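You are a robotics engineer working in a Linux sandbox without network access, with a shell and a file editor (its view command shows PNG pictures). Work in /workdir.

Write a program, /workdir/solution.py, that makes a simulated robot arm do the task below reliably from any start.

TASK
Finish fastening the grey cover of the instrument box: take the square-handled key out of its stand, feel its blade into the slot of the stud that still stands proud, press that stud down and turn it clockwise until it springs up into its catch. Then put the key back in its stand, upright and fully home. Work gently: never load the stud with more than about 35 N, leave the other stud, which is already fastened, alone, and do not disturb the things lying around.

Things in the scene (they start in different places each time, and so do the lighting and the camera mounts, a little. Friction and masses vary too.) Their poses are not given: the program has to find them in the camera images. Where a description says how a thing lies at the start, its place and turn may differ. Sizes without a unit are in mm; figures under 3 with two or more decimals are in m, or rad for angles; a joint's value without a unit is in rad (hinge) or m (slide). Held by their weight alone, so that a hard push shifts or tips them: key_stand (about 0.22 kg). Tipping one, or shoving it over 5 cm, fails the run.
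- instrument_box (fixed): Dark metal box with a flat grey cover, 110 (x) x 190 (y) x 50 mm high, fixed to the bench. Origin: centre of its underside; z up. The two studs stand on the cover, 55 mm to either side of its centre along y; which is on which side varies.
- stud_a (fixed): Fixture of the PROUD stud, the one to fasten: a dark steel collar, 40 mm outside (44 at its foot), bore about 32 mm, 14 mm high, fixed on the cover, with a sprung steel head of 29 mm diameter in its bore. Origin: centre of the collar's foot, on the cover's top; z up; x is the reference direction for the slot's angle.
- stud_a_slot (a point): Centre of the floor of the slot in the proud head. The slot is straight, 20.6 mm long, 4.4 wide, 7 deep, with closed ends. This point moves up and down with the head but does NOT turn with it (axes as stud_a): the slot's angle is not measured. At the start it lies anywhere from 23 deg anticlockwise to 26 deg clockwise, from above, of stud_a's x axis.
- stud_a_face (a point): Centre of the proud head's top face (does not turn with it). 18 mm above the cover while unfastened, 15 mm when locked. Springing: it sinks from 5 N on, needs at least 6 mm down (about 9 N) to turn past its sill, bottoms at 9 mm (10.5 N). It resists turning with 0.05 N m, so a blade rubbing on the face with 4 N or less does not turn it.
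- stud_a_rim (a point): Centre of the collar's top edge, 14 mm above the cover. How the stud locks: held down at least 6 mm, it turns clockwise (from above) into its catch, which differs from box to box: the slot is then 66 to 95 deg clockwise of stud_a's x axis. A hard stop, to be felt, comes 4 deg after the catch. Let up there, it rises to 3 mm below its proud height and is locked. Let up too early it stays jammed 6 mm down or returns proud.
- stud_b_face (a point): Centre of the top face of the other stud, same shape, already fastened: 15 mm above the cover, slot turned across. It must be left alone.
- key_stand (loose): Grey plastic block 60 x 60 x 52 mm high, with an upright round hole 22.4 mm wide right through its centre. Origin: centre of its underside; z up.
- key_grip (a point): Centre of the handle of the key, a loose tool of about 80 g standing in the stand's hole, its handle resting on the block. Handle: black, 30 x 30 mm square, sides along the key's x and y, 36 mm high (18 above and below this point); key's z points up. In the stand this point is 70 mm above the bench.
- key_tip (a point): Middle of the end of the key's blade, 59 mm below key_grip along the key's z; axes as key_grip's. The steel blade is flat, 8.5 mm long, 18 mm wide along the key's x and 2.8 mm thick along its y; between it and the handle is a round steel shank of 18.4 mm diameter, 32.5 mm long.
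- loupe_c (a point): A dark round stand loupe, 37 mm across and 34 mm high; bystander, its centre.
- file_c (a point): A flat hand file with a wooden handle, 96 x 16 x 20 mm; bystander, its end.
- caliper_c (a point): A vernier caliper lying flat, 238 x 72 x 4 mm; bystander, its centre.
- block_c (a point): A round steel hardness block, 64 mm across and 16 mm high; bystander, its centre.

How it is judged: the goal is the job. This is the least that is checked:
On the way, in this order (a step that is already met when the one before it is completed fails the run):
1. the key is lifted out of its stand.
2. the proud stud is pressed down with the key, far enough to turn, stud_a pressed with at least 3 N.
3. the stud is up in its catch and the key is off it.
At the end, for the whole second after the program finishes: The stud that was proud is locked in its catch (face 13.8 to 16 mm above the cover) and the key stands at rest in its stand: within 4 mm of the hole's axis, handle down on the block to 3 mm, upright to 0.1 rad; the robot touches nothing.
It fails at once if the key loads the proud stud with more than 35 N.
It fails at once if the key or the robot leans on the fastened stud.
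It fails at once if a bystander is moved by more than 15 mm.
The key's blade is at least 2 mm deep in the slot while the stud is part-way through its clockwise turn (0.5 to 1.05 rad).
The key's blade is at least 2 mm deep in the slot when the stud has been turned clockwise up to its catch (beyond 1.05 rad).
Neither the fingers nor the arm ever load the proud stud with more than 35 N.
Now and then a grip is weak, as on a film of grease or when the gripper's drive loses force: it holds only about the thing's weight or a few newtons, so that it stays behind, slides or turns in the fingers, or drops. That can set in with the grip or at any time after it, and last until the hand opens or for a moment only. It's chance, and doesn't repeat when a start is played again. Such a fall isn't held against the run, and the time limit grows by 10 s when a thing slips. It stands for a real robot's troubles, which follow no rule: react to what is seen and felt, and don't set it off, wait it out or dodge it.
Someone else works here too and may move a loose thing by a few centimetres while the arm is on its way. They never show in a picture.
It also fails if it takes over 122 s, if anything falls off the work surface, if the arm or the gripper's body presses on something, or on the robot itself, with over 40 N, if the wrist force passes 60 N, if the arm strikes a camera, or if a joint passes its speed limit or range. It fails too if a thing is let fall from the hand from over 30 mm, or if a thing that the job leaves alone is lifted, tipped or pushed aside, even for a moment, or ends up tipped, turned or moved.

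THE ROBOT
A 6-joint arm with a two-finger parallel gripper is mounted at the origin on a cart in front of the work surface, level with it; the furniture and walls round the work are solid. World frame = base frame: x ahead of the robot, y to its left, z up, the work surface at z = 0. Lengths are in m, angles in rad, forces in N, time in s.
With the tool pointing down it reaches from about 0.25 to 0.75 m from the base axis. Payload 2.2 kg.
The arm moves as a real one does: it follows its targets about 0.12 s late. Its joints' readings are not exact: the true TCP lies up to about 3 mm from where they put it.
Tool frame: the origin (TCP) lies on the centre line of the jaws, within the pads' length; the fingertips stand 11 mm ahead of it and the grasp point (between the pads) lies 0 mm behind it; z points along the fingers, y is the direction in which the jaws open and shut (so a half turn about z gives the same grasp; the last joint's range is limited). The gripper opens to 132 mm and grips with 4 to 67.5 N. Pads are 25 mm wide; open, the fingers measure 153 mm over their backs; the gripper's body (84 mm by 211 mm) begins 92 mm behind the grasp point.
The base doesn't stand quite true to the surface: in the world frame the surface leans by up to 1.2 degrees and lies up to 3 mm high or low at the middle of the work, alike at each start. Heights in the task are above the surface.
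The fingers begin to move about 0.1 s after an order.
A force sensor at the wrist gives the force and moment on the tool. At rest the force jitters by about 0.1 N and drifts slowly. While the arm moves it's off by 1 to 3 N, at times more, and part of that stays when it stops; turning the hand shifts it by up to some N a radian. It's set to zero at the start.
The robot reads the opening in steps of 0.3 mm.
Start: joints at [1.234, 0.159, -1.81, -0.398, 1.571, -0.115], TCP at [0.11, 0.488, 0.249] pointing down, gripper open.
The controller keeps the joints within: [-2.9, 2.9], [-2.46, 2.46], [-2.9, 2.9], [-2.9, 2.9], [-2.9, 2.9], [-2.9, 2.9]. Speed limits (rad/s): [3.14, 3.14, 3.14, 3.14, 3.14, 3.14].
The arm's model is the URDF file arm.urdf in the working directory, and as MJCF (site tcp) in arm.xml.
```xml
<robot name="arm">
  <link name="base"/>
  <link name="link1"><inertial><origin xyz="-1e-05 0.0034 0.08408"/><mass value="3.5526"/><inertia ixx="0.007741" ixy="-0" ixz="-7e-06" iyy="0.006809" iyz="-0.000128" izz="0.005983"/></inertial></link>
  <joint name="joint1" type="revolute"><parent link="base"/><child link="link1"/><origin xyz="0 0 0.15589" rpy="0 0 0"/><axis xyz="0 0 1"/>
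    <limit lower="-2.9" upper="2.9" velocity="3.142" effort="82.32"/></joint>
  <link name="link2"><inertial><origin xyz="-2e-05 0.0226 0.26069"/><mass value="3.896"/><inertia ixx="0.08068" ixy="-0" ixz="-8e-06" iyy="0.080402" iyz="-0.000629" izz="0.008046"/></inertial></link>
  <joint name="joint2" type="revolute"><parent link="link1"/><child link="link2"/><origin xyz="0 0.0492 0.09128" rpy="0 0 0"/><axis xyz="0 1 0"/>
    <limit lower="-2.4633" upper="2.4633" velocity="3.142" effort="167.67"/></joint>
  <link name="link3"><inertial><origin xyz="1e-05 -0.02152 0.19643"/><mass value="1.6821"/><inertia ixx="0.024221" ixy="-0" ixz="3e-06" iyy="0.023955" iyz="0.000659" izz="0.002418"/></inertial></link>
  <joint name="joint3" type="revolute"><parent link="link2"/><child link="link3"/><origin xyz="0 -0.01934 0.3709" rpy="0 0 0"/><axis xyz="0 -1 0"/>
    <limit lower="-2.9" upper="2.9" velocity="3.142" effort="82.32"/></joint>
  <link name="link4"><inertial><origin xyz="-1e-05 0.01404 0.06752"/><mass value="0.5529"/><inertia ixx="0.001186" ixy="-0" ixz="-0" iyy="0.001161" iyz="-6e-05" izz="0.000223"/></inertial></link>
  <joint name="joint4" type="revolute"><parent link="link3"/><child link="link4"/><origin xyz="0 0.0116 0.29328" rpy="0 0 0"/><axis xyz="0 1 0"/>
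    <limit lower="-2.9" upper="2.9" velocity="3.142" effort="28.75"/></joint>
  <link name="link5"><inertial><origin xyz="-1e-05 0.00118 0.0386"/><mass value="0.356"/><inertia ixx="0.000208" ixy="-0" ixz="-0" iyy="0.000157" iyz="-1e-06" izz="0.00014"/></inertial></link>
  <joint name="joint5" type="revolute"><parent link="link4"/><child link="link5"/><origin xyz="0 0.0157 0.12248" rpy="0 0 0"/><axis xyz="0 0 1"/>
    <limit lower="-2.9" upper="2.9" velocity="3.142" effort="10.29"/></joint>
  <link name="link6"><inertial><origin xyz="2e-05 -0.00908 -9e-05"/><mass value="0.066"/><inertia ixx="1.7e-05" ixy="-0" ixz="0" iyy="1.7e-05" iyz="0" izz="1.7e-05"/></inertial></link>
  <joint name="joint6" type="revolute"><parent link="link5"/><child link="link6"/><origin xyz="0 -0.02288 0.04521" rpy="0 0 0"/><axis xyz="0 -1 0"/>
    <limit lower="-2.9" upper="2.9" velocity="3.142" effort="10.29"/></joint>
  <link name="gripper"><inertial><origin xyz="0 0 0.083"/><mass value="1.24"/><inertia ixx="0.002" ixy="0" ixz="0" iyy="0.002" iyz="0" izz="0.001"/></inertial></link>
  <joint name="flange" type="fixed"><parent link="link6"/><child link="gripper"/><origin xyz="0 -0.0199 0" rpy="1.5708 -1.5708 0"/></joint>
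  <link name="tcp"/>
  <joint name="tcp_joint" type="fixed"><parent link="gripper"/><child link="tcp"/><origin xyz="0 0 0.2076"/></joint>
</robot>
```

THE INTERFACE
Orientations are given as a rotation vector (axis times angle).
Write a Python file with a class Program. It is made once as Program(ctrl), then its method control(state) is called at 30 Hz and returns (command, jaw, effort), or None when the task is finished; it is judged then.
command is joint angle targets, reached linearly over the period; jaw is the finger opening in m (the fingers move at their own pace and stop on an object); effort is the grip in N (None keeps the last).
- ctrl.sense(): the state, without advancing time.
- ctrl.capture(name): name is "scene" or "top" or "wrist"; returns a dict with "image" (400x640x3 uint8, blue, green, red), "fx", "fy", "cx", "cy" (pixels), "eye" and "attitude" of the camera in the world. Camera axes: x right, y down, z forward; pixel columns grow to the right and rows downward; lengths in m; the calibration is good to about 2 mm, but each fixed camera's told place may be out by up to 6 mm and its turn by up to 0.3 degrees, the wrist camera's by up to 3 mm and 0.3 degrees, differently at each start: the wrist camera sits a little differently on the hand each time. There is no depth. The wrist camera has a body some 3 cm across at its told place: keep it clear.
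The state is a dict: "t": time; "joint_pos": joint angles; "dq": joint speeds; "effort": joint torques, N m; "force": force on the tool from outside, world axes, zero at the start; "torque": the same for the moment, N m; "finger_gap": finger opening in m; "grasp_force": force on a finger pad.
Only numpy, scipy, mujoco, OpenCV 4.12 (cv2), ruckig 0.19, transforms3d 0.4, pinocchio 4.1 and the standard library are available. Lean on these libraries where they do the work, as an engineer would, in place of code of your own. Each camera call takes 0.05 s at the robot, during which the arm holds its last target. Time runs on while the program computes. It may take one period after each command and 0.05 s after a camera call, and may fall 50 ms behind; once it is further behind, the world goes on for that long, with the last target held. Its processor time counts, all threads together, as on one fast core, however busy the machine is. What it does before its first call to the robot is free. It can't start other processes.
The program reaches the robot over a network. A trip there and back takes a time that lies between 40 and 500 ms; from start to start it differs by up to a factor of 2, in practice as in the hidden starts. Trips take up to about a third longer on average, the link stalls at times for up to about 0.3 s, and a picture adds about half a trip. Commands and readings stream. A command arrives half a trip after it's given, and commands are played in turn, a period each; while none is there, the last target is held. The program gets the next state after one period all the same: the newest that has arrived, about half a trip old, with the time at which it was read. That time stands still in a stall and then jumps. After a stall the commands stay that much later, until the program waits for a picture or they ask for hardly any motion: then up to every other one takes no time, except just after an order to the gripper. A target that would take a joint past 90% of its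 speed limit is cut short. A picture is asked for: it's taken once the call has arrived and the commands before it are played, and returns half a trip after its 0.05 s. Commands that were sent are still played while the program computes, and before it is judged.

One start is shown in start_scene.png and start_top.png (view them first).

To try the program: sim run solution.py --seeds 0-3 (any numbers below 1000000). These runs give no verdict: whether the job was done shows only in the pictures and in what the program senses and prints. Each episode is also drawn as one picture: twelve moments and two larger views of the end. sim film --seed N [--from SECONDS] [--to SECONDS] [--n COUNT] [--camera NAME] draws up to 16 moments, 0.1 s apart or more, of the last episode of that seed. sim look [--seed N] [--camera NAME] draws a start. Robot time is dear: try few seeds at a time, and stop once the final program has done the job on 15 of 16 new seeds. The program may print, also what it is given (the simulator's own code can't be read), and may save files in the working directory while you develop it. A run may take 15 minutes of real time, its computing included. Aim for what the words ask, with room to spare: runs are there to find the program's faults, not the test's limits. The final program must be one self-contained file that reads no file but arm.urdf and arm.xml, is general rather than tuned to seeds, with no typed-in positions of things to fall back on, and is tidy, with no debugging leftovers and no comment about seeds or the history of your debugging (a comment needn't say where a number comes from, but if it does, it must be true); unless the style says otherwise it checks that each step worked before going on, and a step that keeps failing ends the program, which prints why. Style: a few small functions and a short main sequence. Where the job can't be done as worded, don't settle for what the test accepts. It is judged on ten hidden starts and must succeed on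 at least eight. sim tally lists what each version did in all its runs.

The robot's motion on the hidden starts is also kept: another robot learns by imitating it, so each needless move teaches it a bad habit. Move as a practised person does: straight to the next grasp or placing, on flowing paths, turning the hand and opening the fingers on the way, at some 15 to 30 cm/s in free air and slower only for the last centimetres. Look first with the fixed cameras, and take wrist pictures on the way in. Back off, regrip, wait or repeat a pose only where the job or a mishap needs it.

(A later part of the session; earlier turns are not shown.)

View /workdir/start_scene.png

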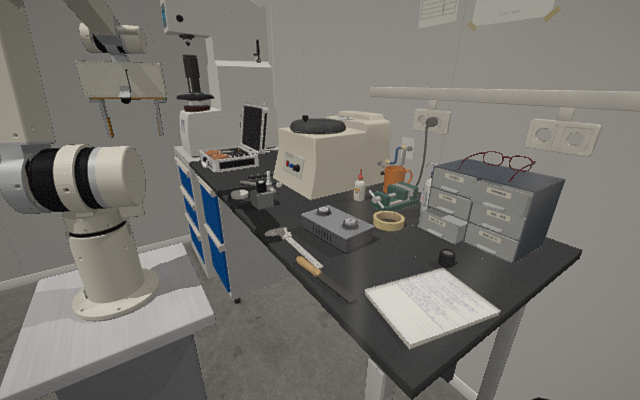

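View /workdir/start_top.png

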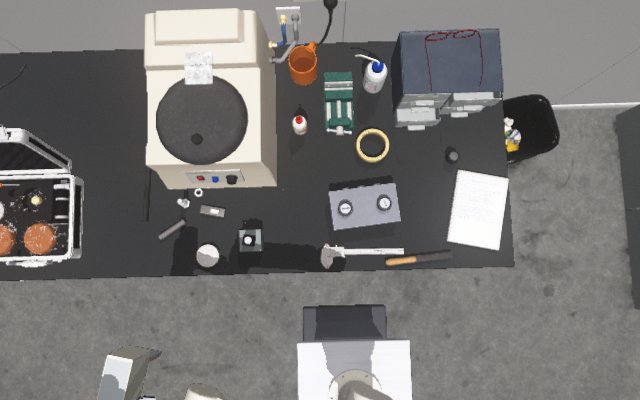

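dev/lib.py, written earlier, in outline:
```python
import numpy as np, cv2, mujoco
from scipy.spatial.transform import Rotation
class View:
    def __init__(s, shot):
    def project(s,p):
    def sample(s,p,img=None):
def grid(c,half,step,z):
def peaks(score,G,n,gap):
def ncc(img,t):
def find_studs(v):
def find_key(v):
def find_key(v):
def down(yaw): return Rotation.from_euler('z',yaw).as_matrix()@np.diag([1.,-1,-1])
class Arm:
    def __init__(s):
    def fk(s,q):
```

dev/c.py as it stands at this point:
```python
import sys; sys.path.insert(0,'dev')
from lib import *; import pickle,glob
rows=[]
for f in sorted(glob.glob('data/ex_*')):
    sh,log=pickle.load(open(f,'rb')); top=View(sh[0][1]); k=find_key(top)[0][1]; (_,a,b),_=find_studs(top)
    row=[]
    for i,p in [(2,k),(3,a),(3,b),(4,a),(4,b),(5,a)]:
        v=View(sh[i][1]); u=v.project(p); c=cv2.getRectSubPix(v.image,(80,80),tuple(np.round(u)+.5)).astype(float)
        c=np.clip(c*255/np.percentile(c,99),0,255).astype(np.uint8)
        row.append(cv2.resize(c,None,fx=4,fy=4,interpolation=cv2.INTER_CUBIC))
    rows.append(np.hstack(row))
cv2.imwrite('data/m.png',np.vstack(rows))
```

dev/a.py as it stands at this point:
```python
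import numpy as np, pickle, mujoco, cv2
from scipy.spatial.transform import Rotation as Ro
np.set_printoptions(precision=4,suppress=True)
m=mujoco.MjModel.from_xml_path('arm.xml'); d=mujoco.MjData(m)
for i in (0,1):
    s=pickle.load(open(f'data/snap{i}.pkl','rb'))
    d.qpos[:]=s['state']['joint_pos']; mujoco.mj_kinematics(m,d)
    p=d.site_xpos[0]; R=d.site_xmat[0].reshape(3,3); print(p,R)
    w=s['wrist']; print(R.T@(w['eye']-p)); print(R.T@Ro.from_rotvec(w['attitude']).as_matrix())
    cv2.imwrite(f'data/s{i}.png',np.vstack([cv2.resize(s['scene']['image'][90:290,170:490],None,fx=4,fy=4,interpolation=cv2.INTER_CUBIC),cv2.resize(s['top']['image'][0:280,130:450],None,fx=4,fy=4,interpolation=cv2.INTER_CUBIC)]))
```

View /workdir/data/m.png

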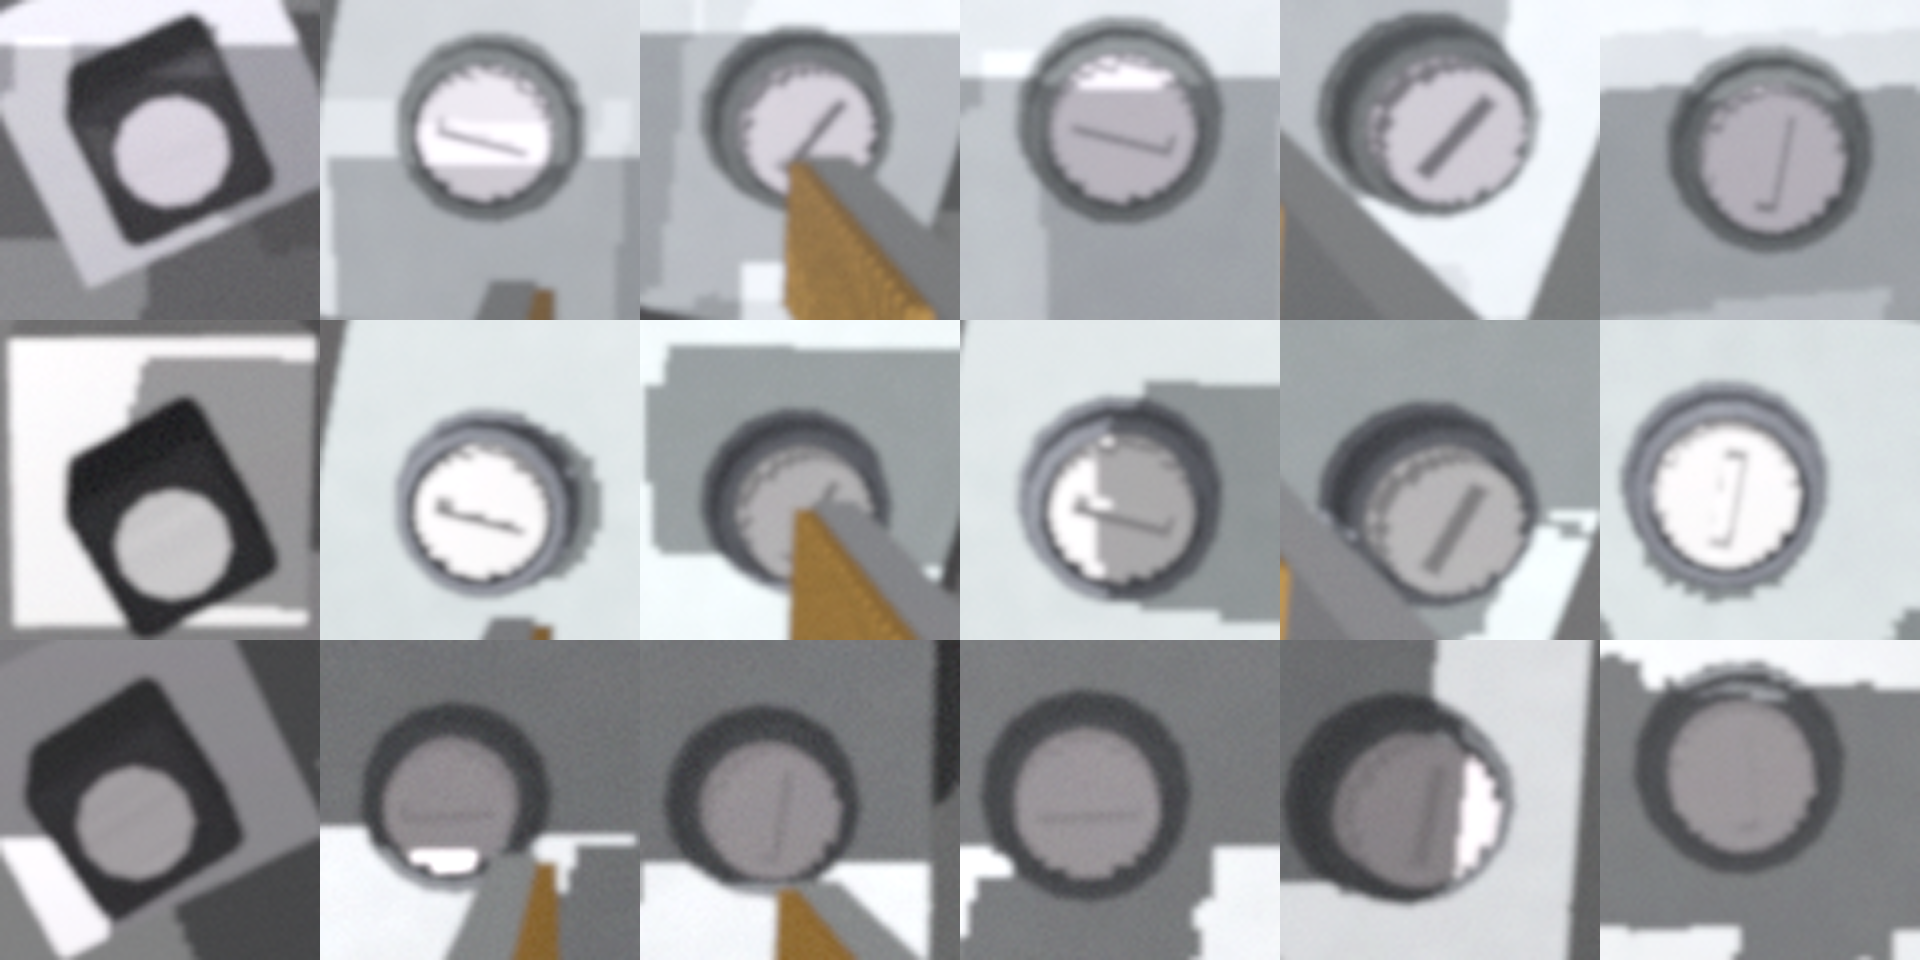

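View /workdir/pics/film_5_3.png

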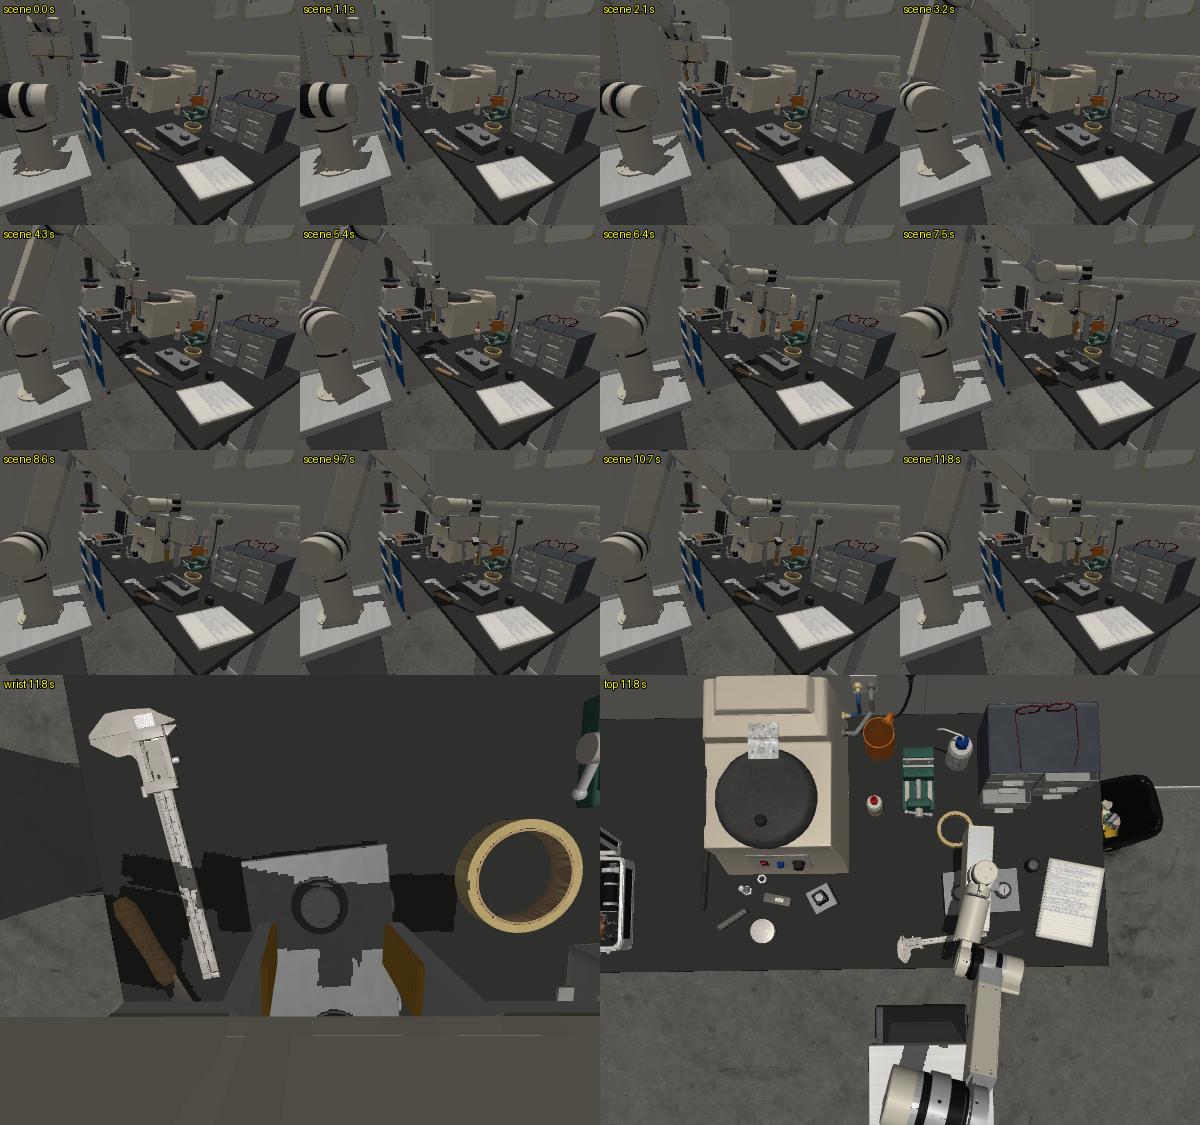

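```bash
cd /workdir; cat > dev/c.py <<'E'
import sys; sys.path.insert(0,'dev')
from lib import *; import pickle,glob
arm=Arm(); rows=[]
for f in sorted(glob.glob('data/ex_*')):
    sh,log=pickle.load(open(f,'rb'))
    for i in (1,):
        v=View(sh[i][1]); st=sh[i][2]; p,R=arm.fk(st['joint_pos']); g=st['finger_gap']; print(g, R.T@(v.eye-p), (arm.fk(sh[i][3])[0]-p)*1000, st['force'],st['torque'])
        c=cv2.resize(v.image[200:310,240:460],None,fx=6,fy=6,interpolation=cv2.INTER_CUBIC); c=cv2.convertScaleAbs(c,alpha=1.6)
        for sx in(-1,1):
            for sy in (-1,1):
              for z in (.011,-.02):
                u=(v.project(p+R@[sx*.0125,sy*g/2,z])-[240,200]+.5)*6; cv2.circle(c,tuple(u.astype(int)),3,(0,0,255),-1)
        rows.append(c)
cv2.imwrite('data/m.png',np.vstack(rows))
import matplotlib; matplotlib.use('Agg'); import matplotlib.pyplot as P
fig,a=P.subplots(4,figsize=(14,12)); t=[l[0]['t'] for l in log]
a[0].plot(t,[l[0]['force'] for l in log]);a[1].plot(t,[l[0]['torque'] for l in log]);a[2].plot(t,[arm.fk(l[0]['joint_pos'])[0] for l in log]);a[2].plot(t,[arm.fk(l[1])[0] for l in log],':');a[3].plot(t,[l[0]['finger_gap'] for l in log]);P.savefig('data/p.png')
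E
python3 dev/c.py
```

View /workdir/data/m.png

```text
0.060113999999999994 [ 0.06982151 -0.01783108 -0.18754617] [ 0.29712532  0.00523722 -0.00432046] [0.34012442 1.45772188 0.14208865] [ 0.03132569 -0.0151681  -0.01203131]
0.060113999999999994 [ 0.06988915 -0.017875   -0.18764824] [ 0.18524534 -0.12070056 -0.15426161] [-0.60455325 -0.59974524 -0.30097079] [ 0.00517549 -0.01431816 -0.00366249]
0.060113999999999994 [ 0.06987979 -0.01784889 -0.18763942] [ 0.21737349 -0.08126219 -0.14823494] [-0.2250664  -0.87694907 -0.31387134] [-0.02751818 -0.00295795 -0.00973912]
Traceback (most recent call last):
  File "/workdir/dev/c.py", line 15, in <module>
    import matplotlib; matplotlib.use('Agg'); import matplotlib.pyplot as P
    ^^^^^^^^^^^^^^^^^
ModuleNotFoundError: No module named 'matplotlib'
```

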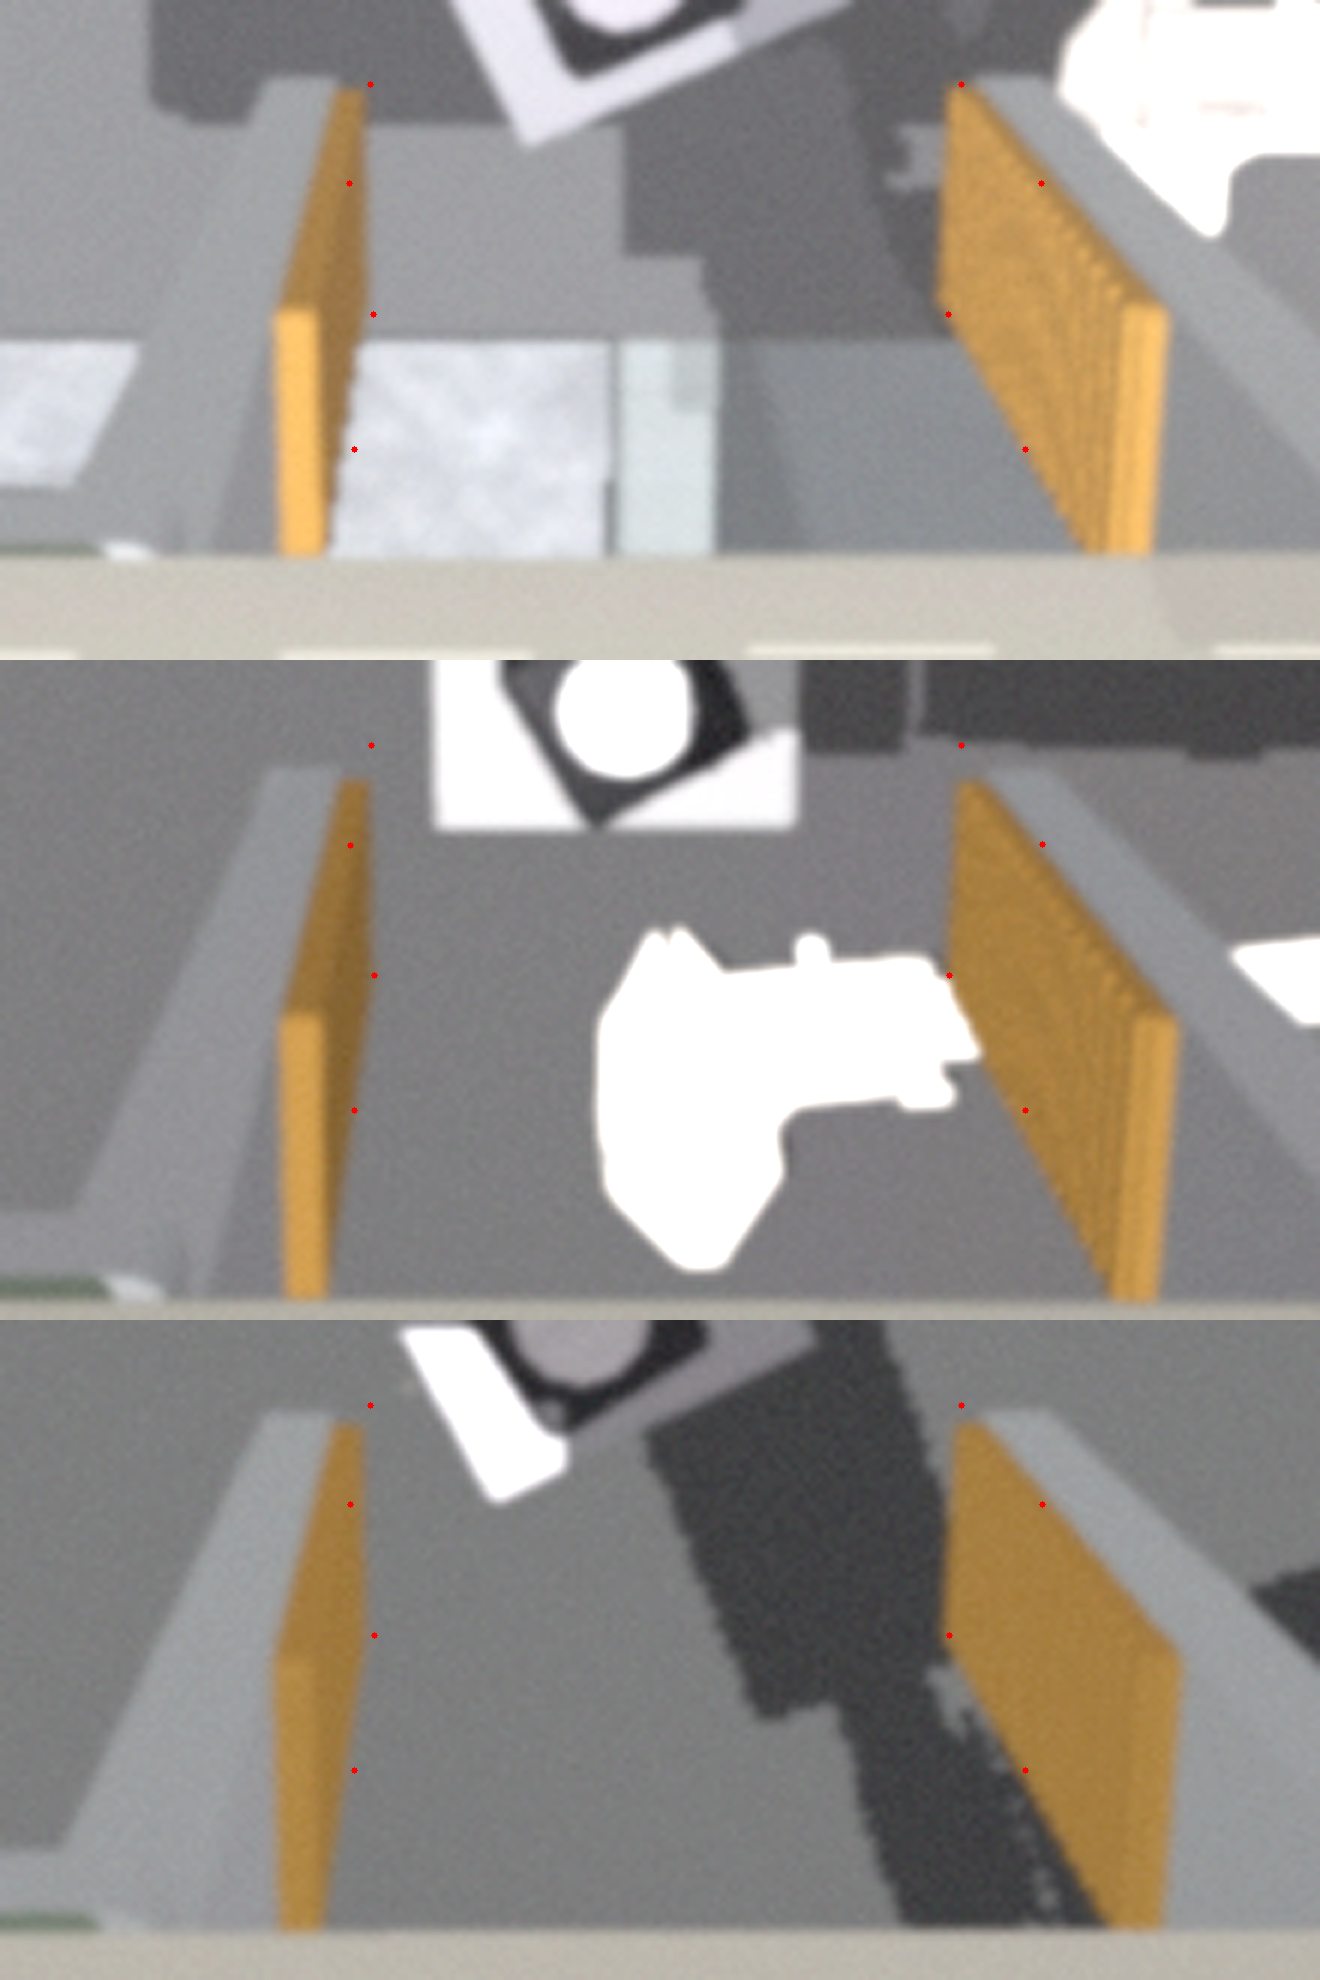

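```bash
cd /workdir; cat >> dev/lib.py <<'E'
from scipy.optimize import least_squares
def line(a,b,n=10): return np.linspace(a,b,n)
def edge_points(uv_list):
    mid=np.vstack([(u[1:]+u[:-1])/2 for u in uv_list]); t=np.vstack([np.diff(u,axis=0) for u in uv_list])
    t/=np.linalg.norm(t,axis=1,keepdims=True)+1e-9
    return mid,np.c_[-t[:,1],t[:,0]]     # normal: to the right of travel as seen in the picture
def seek(img,mid,nrm,reach):
    s=np.arange(-reach-1,reach+1.01,.25)
    uv=(mid[:,None]+s[None,:,None]*nrm[:,None]).astype(np.float32)
    prof=cv2.remap(img,uv[...,0],uv[...,1],cv2.INTER_CUBIC,borderMode=cv2.BORDER_REPLICATE)
    g=prof[:,6:]-prof[:,:-6]; s=s[3:-3]
    i=np.argmax(g[:,1:-1],axis=1)+1; k=np.arange(len(g))
    a,b,c=g[k,i-1],g[k,i],g[k,i+1]
    ok=(b>=a)&(b>=c)&(b>3)
    off=s[i]+.25*np.clip(.5*(a-c)/np.minimum(a-2*b+c,-1e-6),-1,1)
    return mid+off[:,None]*nrm,ok,b
def draw(v,uvs,c,half=(60,50),sc=6,pts=None,gain=None):
    c=np.round(c).astype(int); im=cv2.getRectSubPix(v.image,(2*half[0]+1,2*half[1]+1),tuple(c.astype(float))).astype(float)
    im=np.clip(im*(gain or 255/np.percentile(im,98)),0,255).astype(np.uint8)
    im=cv2.resize(im,None,fx=sc,fy=sc,interpolation=cv2.INTER_CUBIC); o=c-half
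    for u in uvs: cv2.polylines(im,[(((u-o+.5)*sc-.5)*16).astype(np.int32)],False,(0,0,255),1,cv2.LINE_AA,4)
    if pts is not None:
        for u in pts: cv2.circle(im,tuple(((u-o+.5)*sc).astype(int)),1,(0,255,0),-1)
    return im
E
cat > dev/pads.py <<'E'
import sys; sys.path.insert(0,'dev')
from lib import *; import pickle,glob
np.set_printoptions(precision=2,suppress=True,linewidth=150)
arm=Arm(); S=[]
for i in (0,1):
    s=pickle.load(open(f'data/snap{i}.pkl','rb')); S.append((i,View(s['wrist']),s['state']['finger_gap']))
p,R=arm.fk(s['state']['joint_pos']); v=S[1][1]; E=R.T@(v.eye-p); RC=R.T@v.R; print(repr(E*1000),Rotation.from_matrix(RC).as_rotvec()*1000)
for j,f in enumerate(sorted(glob.glob('data/ex_*'))):
    sh,log=pickle.load(open(f,'rb'))
    for i in (1,3): S.append((2+j,View(sh[i][1]),sh[i][2]['finger_gap']))
def uvs(v,gap,g,c):
    w,tip,back,th,inn=g/1000; v.eye=E+c[:3]/1000; v.R=Rotation.from_rotvec(np.radians(c[3:])).as_matrix()@RC
    out=[]
    for s in(-1,1):
        a,b=s*(gap/2+inn),s*(gap/2+inn+th)
        P=np.array([[-w,a,-.025],[-w,a,tip],[w,a,tip],[w,b,tip],[w,b,back],[0,b,back]])
        for k,n in enumerate((12,12,4,16,8)):
            L=line(P[k],P[k+1],n+3)[1:-1] if n>4 else line(P[k],P[k+1],8)[2:-2]
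            out.append(v.project(L[::s]))
    return out
x=np.r_[12,10.5,-45,3.5,0,np.zeros(30)]
for reach in (7,4,2,1.5,1.5):
    T=[]
    for k,v,gap in S:
        im=v.image.astype(np.float32); m,n=edge_points(uvs(v,gap,x[:5],x[5+6*k:11+6*k])); q,ok,b=seek(im[...,2]-im[...,0],m,n,reach); T.append((q,n,ok))
    def res(x):
        r=[(((edge_points(uvs(v,gap,x[:5],x[5+6*k:11+6*k]))[0]-q)*n).sum(1)/.25)[ok] for (k,v,gap),(q,n,ok) in zip(S,T)]
        return np.concatenate(r+[(x[5:].reshape(-1,6)/[1.7,1.7,1.7,.17,.17,.17]).ravel()])
    r=least_squares(res,x,loss='soft_l1'); x=r.x; print(x[:5],np.median(abs(r.fun))*.25,np.mean([t[2].mean() for t in T]))
print(x[5:].reshape(-1,6))
cv2.imwrite('data/m.png',np.vstack([draw(v,uvs(v,gap,x[:5],x[5+6*k:11+6*k]),(360,260),(170,55),5) for k,v,gap in S[0:6:2]]))
E
python3 dev/pads.py
```

View /workdir/data/m.png

```text
array([  70.08,  -17.9 , -187.62]) [-175.87 -176.31 1564.15]
[ 11.16   4.95 -52.67   2.68  -0.86] 0.19616057380025326 0.9803921568627452
[ 11.18   5.03 -53.11   2.62  -0.85] 0.16434388755473656 1.0
[ 11.18   4.94 -53.16   2.63  -0.86] 0.17257092423764053 1.0
[ 11.18   4.81 -53.27   2.62  -0.89] 0.17355225971026178 1.0
[ 11.18   4.82 -53.25   2.62  -0.88] 0.17305625545331507 1.0
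[[-0.62  2.88 -0.63 -0.13  0.2   0.04]
 [-0.17 -0.26 -0.49 -0.24  0.19  0.05]
 [-3.29  1.59 -1.01  0.    0.21  0.12]
 [ 0.37  1.59  0.87  0.1  -0.02  0.25]
 [-2.88  1.08  1.63 -0.13  0.35  0.11]]
```

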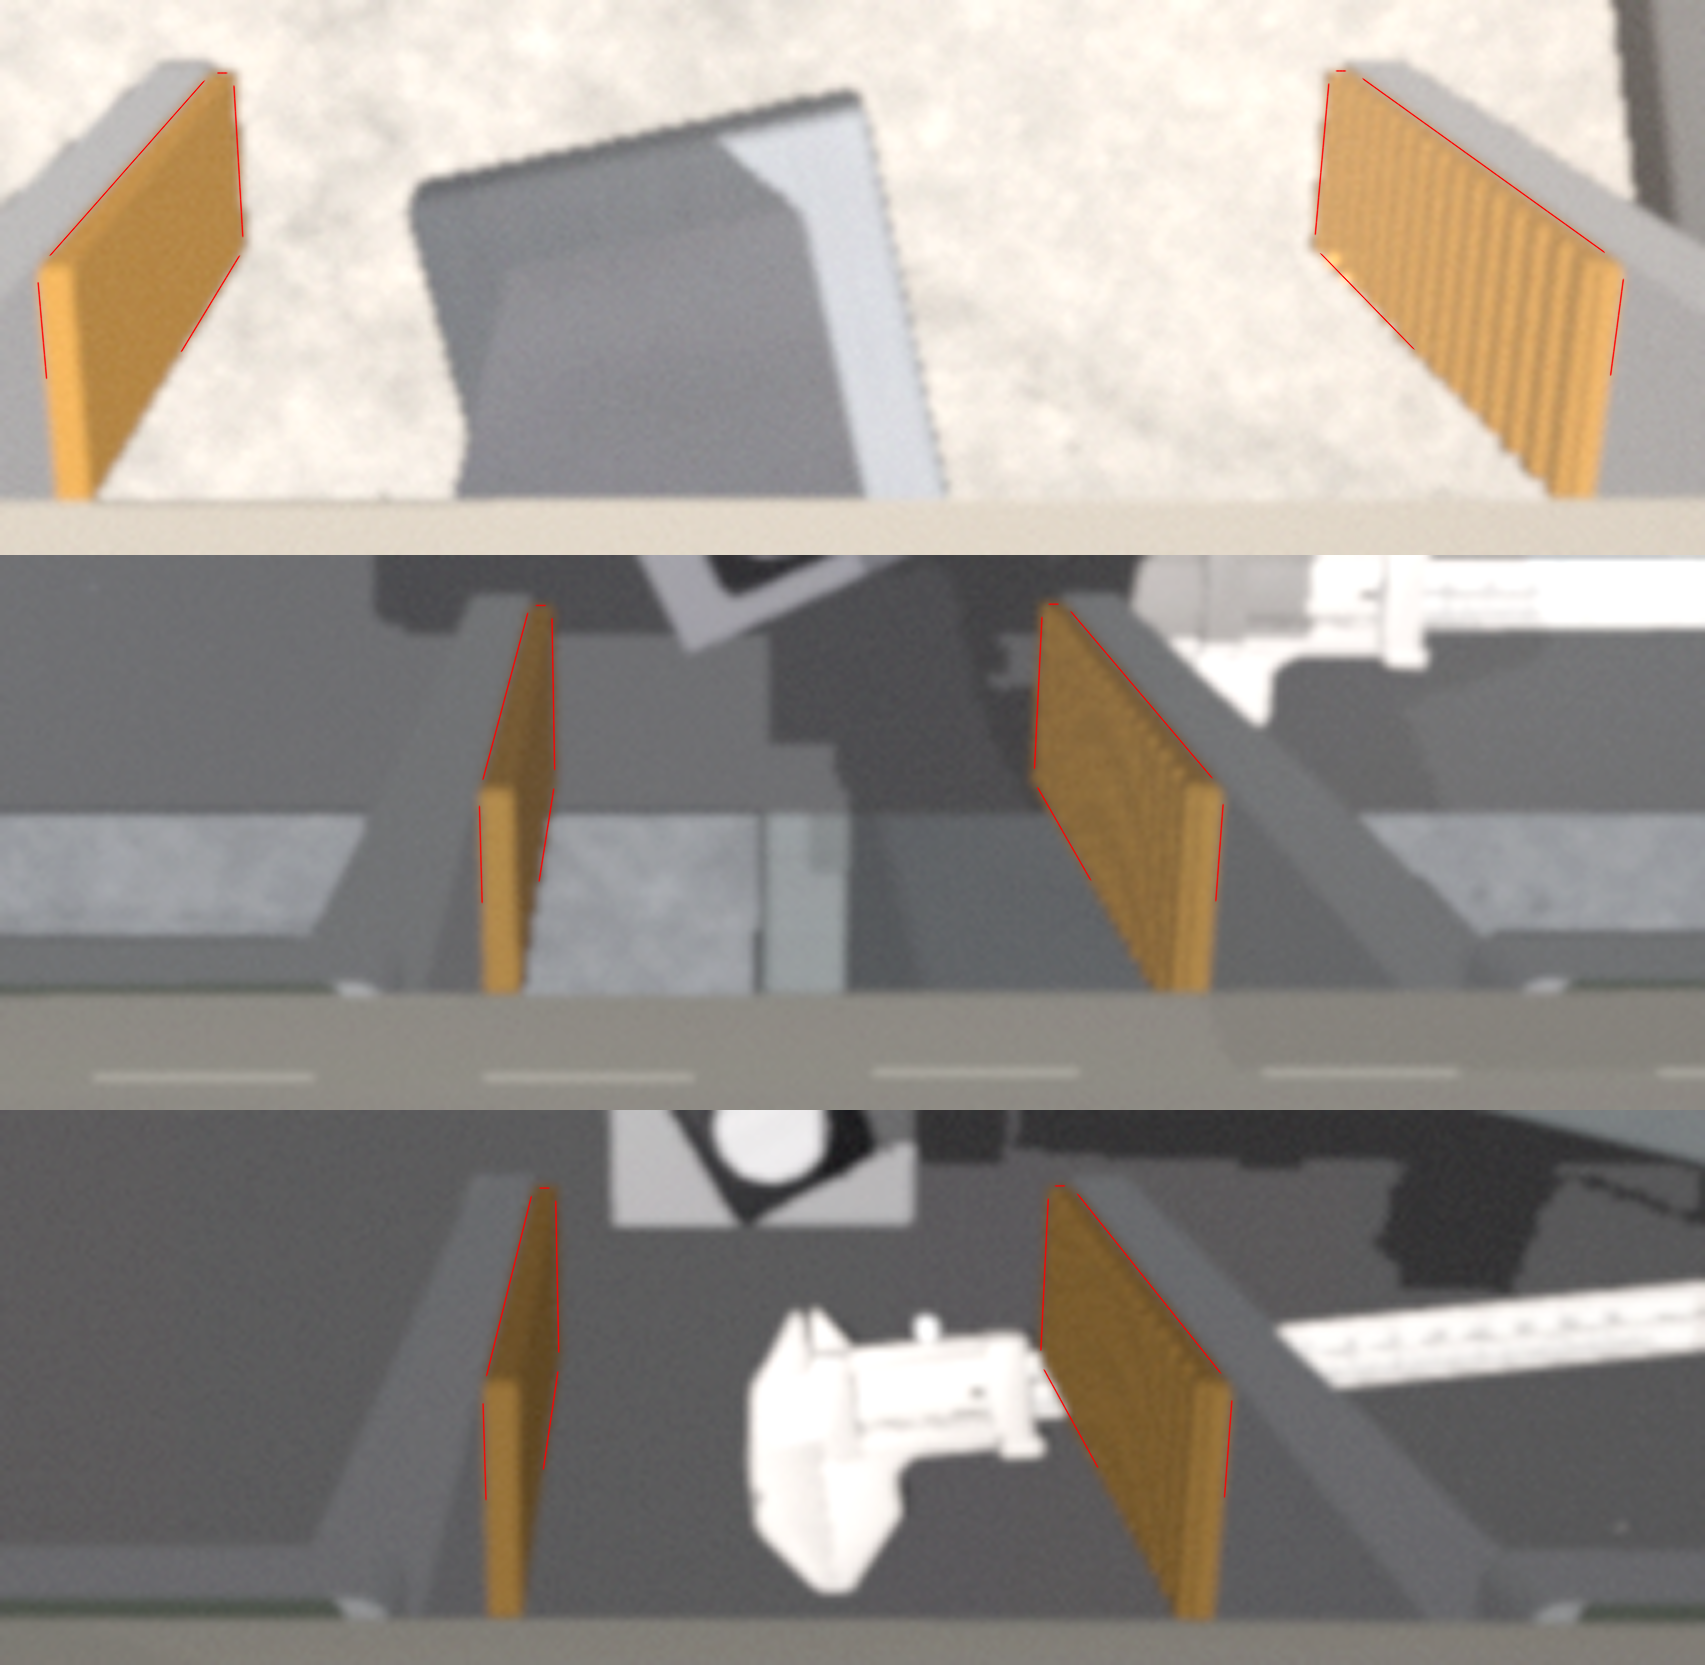

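```bash
cd /workdir; cat > dev/c.py <<'E'
import sys; sys.path.insert(0,'dev')
from lib import *; import pickle,glob
np.set_printoptions(precision=2,suppress=True,linewidth=150)
for i in (0,1):
    s=pickle.load(open(f'data/snap{i}.pkl','rb')); v=View(s['wrist'])
    for sg in (1,-1):
        xs=np.arange(10,640,30.); m=np.c_[xs,np.full_like(xs,303)]; q,ok,b=seek(v.grey,m,np.tile([0,sg*1.],(len(xs),1)),9); print(q[:,1])
sh,log=pickle.load(open('data/ex_438_220.pkl','rb')); v=View(sh[1][1])
xs=np.arange(10,640,30.); m=np.c_[xs,np.full_like(xs,257)]; q,ok,b=seek(v.grey,m,np.tile([0,1.],(len(xs),1)),9); print(q[:,1])
cv2.imwrite('data/m.png',np.vstack([cv2.resize(x,None,fx=2,fy=2) for x in (s['wrist']['image'],v.image)]))
E
python3 dev/c.py
```

View /workdir/data/m.png

```text
[306.33 305.32 305.29 304.57 303.45 304.7  304.47 297.31 306.1  305.42 304.35 304.4  304.29 302.37 298.39 300.78 294.76 304.46 303.69 303.79 304.  ]
[304.25 301.51 301.5  301.44 307.38 299.6  297.29 304.42 304.12 300.25 299.52 300.09 305.56 300.53 304.62 304.59 304.43 310.84 298.32 296.6  299.5 ]
[308.47 308.31 307.61 307.61 307.55 307.53 307.38 297.53 307.27 307.44 307.31 306.7  306.53 307.48 307.46 306.48 306.43 306.27 306.4  306.39 294.46]
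[300.57 304.48 303.62 304.26 304.63 297.6  296.73 312.25 296.   302.87 295.86 304.   303.86 293.75 303.31 297.76 303.37 310.51 297.67 296.58 311.5 ]
[255.41 255.48 256.51 256.51 256.53 256.46 256.5  256.54 256.53 260.22 256.52 256.58 256.34 261.5  250.5  256.64 256.4  256.39 256.46 256.47 256.46]
```

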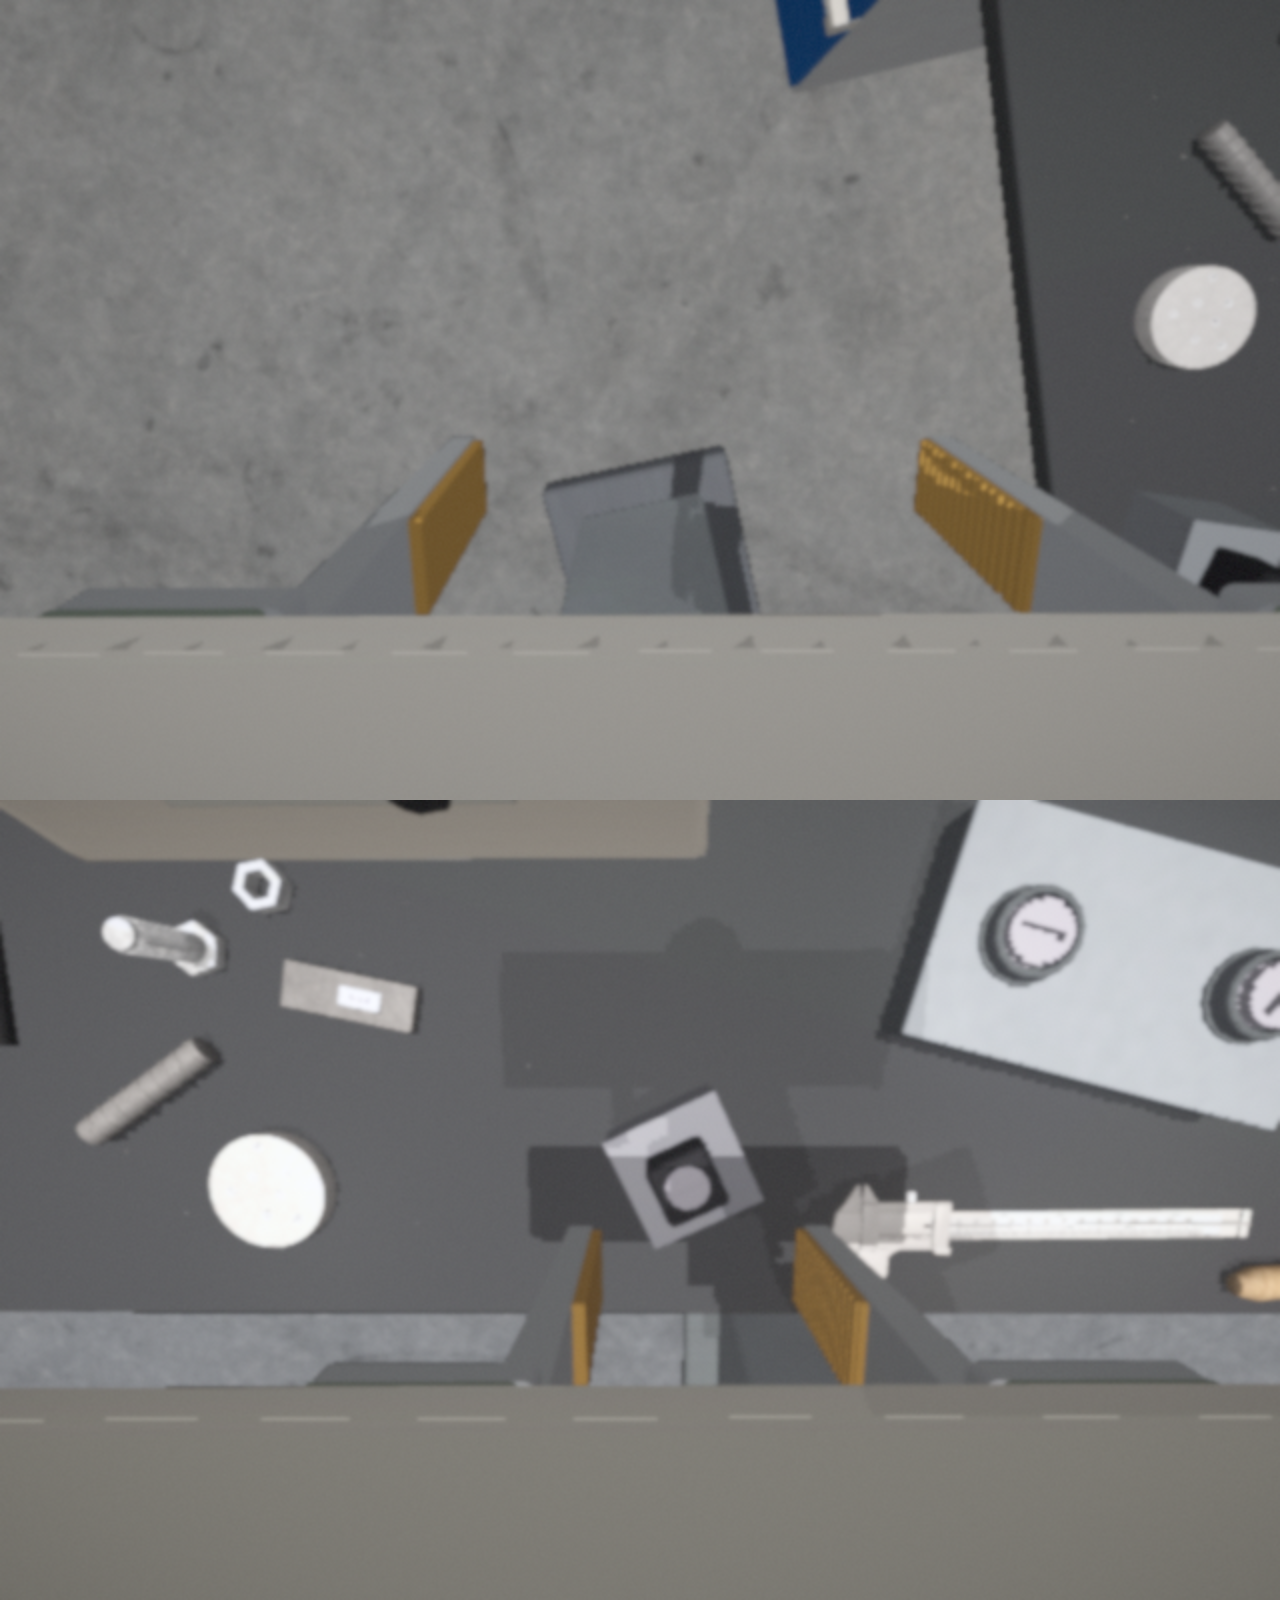

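```bash
cd /workdir; cat > dev/studs.py <<'E'
import sys; sys.path.insert(0,'dev')
from lib import *; import pickle,glob
np.set_printoptions(precision=2,suppress=True,linewidth=150)
arm=Arm()
CAM=np.array([[-3.29,1.59,-1.01,0,0.21,0.12],[0.37,1.59,0.87,0.1,-0.02,0.25],[-2.88,1.08,1.63,-0.13,0.35,0.11]])
def arc(c,r,a0,a1,n): 
    a=np.linspace(a0,a1,n); return c+r*np.c_[np.cos(a),np.sin(a),0*a]
def outl(v,c,h):
    d=v.eye-c; az=np.arctan2(d[1],d[0]); t=np.hypot(*d[:2])/d[2]
    far=az+np.pi; s=np.arccos(min(1,2/(12*t)))
    o=[arc(c+[0,0,h],.0145,far+1.7,far-1.7,30), arc(c+[0,0,.000],.022,az-1.57,az+1.57,25)]
    o+=[arc(c+[0,0,.014],.020,far-s,far+s,20)] if s>.1 else [arc(c+[0,0,.002],.022,far-1.5,far+1.5,20)]
    return [v.project(x) for x in o]
rows=[]
for j,f in enumerate(sorted(glob.glob('data/ex_*'))):
    sh,log=pickle.load(open(f,'rb')); top=View(sh[0][1]); (_,a,b),_=find_studs(top); row=[]
    for i,p,h in [(1,a,.015),(3,a,.015),(4,a,.015),(5,a,.015),(3,b,.018),(4,b,.018)]:
        v=View(sh[i][1]); _,R=arm.fk(sh[i][2]['joint_pos']); v.eye=v.eye+R@CAM[j,:3]/1000; v.R=Rotation.from_rotvec(R@np.radians(CAM[j,3:])).as_matrix()@v.R
        if not 30<v.project(p)[0]<610: row.append(np.zeros((324,324,3),np.uint8)); continue
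        G=grid(p,.05,.001,.066); r=np.linalg.norm(grid((0,0),0.021,0.001,0),axis=2)
        t=cv2.GaussianBlur(np.select([r<.0145,r<.021],[1,.25],.7),(0,0),.8); sc,c=peaks(ncc(np.log(v.sample(G)+10),t),G,1,9)[0]
        x=np.r_[c[:2],.05]
        for reach in (4,2,1.5):
            m,n=edge_points(outl(v,x,h)); q,ok,g=seek(v.grey,m,n,reach); n0=len(m)
            def res(y):
                e=edge_points(outl(v,y,h))[0]
                return np.r_[((e-q)*n).sum(1)[ok]/.3,(y[2]-.05)/.0002]
            r=least_squares(res,x,loss='cauchy',x_scale=.001); x=r.x
        print(j,i,round(sc,2),x*1000,ok.mean().round(2),np.median(abs(r.fun))*.3)
        row.append(draw(v,outl(v,x,h),v.project(x+[0,0,.01]),(40,40),4,q[ok]))
    rows.append(np.hstack(row))
cv2.imwrite('data/m.png',np.vstack(rows))
E
python3 dev/studs.py
```

View /workdir/data/m.png

```text
0 1 0.66 [550.67  55.51  39.51] 1.0 0.43430971381816447
0 3 0.89 [547.22  62.37  42.32] 1.0 0.32135386084867446
0 4 0.73 [546.98  60.75  42.03] 1.0 0.2936849834436819
0 5 0.78 [551.1   58.07  42.4 ] 1.0 0.28346024334479125
0 3 0.71 [519.02 -46.77  42.75] 0.79 0.20056727313246792
0 4 0.5 [494.32 -57.93  49.98] 0.22 0.34186528609191075
1 1 0.82 [563.14  37.36  42.03] 1.0 0.23010694178480573
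1 3 0.78 [564.74  42.37  49.9 ] 0.97 0.48485565755210613
1 4 0.63 [561.98  41.43  41.37] 1.0 0.2835944631580888
1 5 0.9 [566.77  38.82  44.67] 0.93 0.21646829987740004
1 3 0.61 [534.64 -66.41  42.99] 0.74 0.22320611766320714
1 4 0.54 [533.6  -68.69  42.42] 0.92 0.34584628535257494
2 3 0.52 [530.97 -78.16  43.52] 0.99 0.2784912582875629
2 4 0.87 [531.18 -80.03  45.05] 1.0 0.27239549045827427
2 5 0.81 [534.84 -81.96  45.38] 0.99 0.2973396526091775
2 3 0.65 [ 536.69 -190.82   45.5 ] 0.94 0.22759989067653574
2 4 0.42 [ 510.45 -167.1    50.03] 0.15 0.29610194827164144
```

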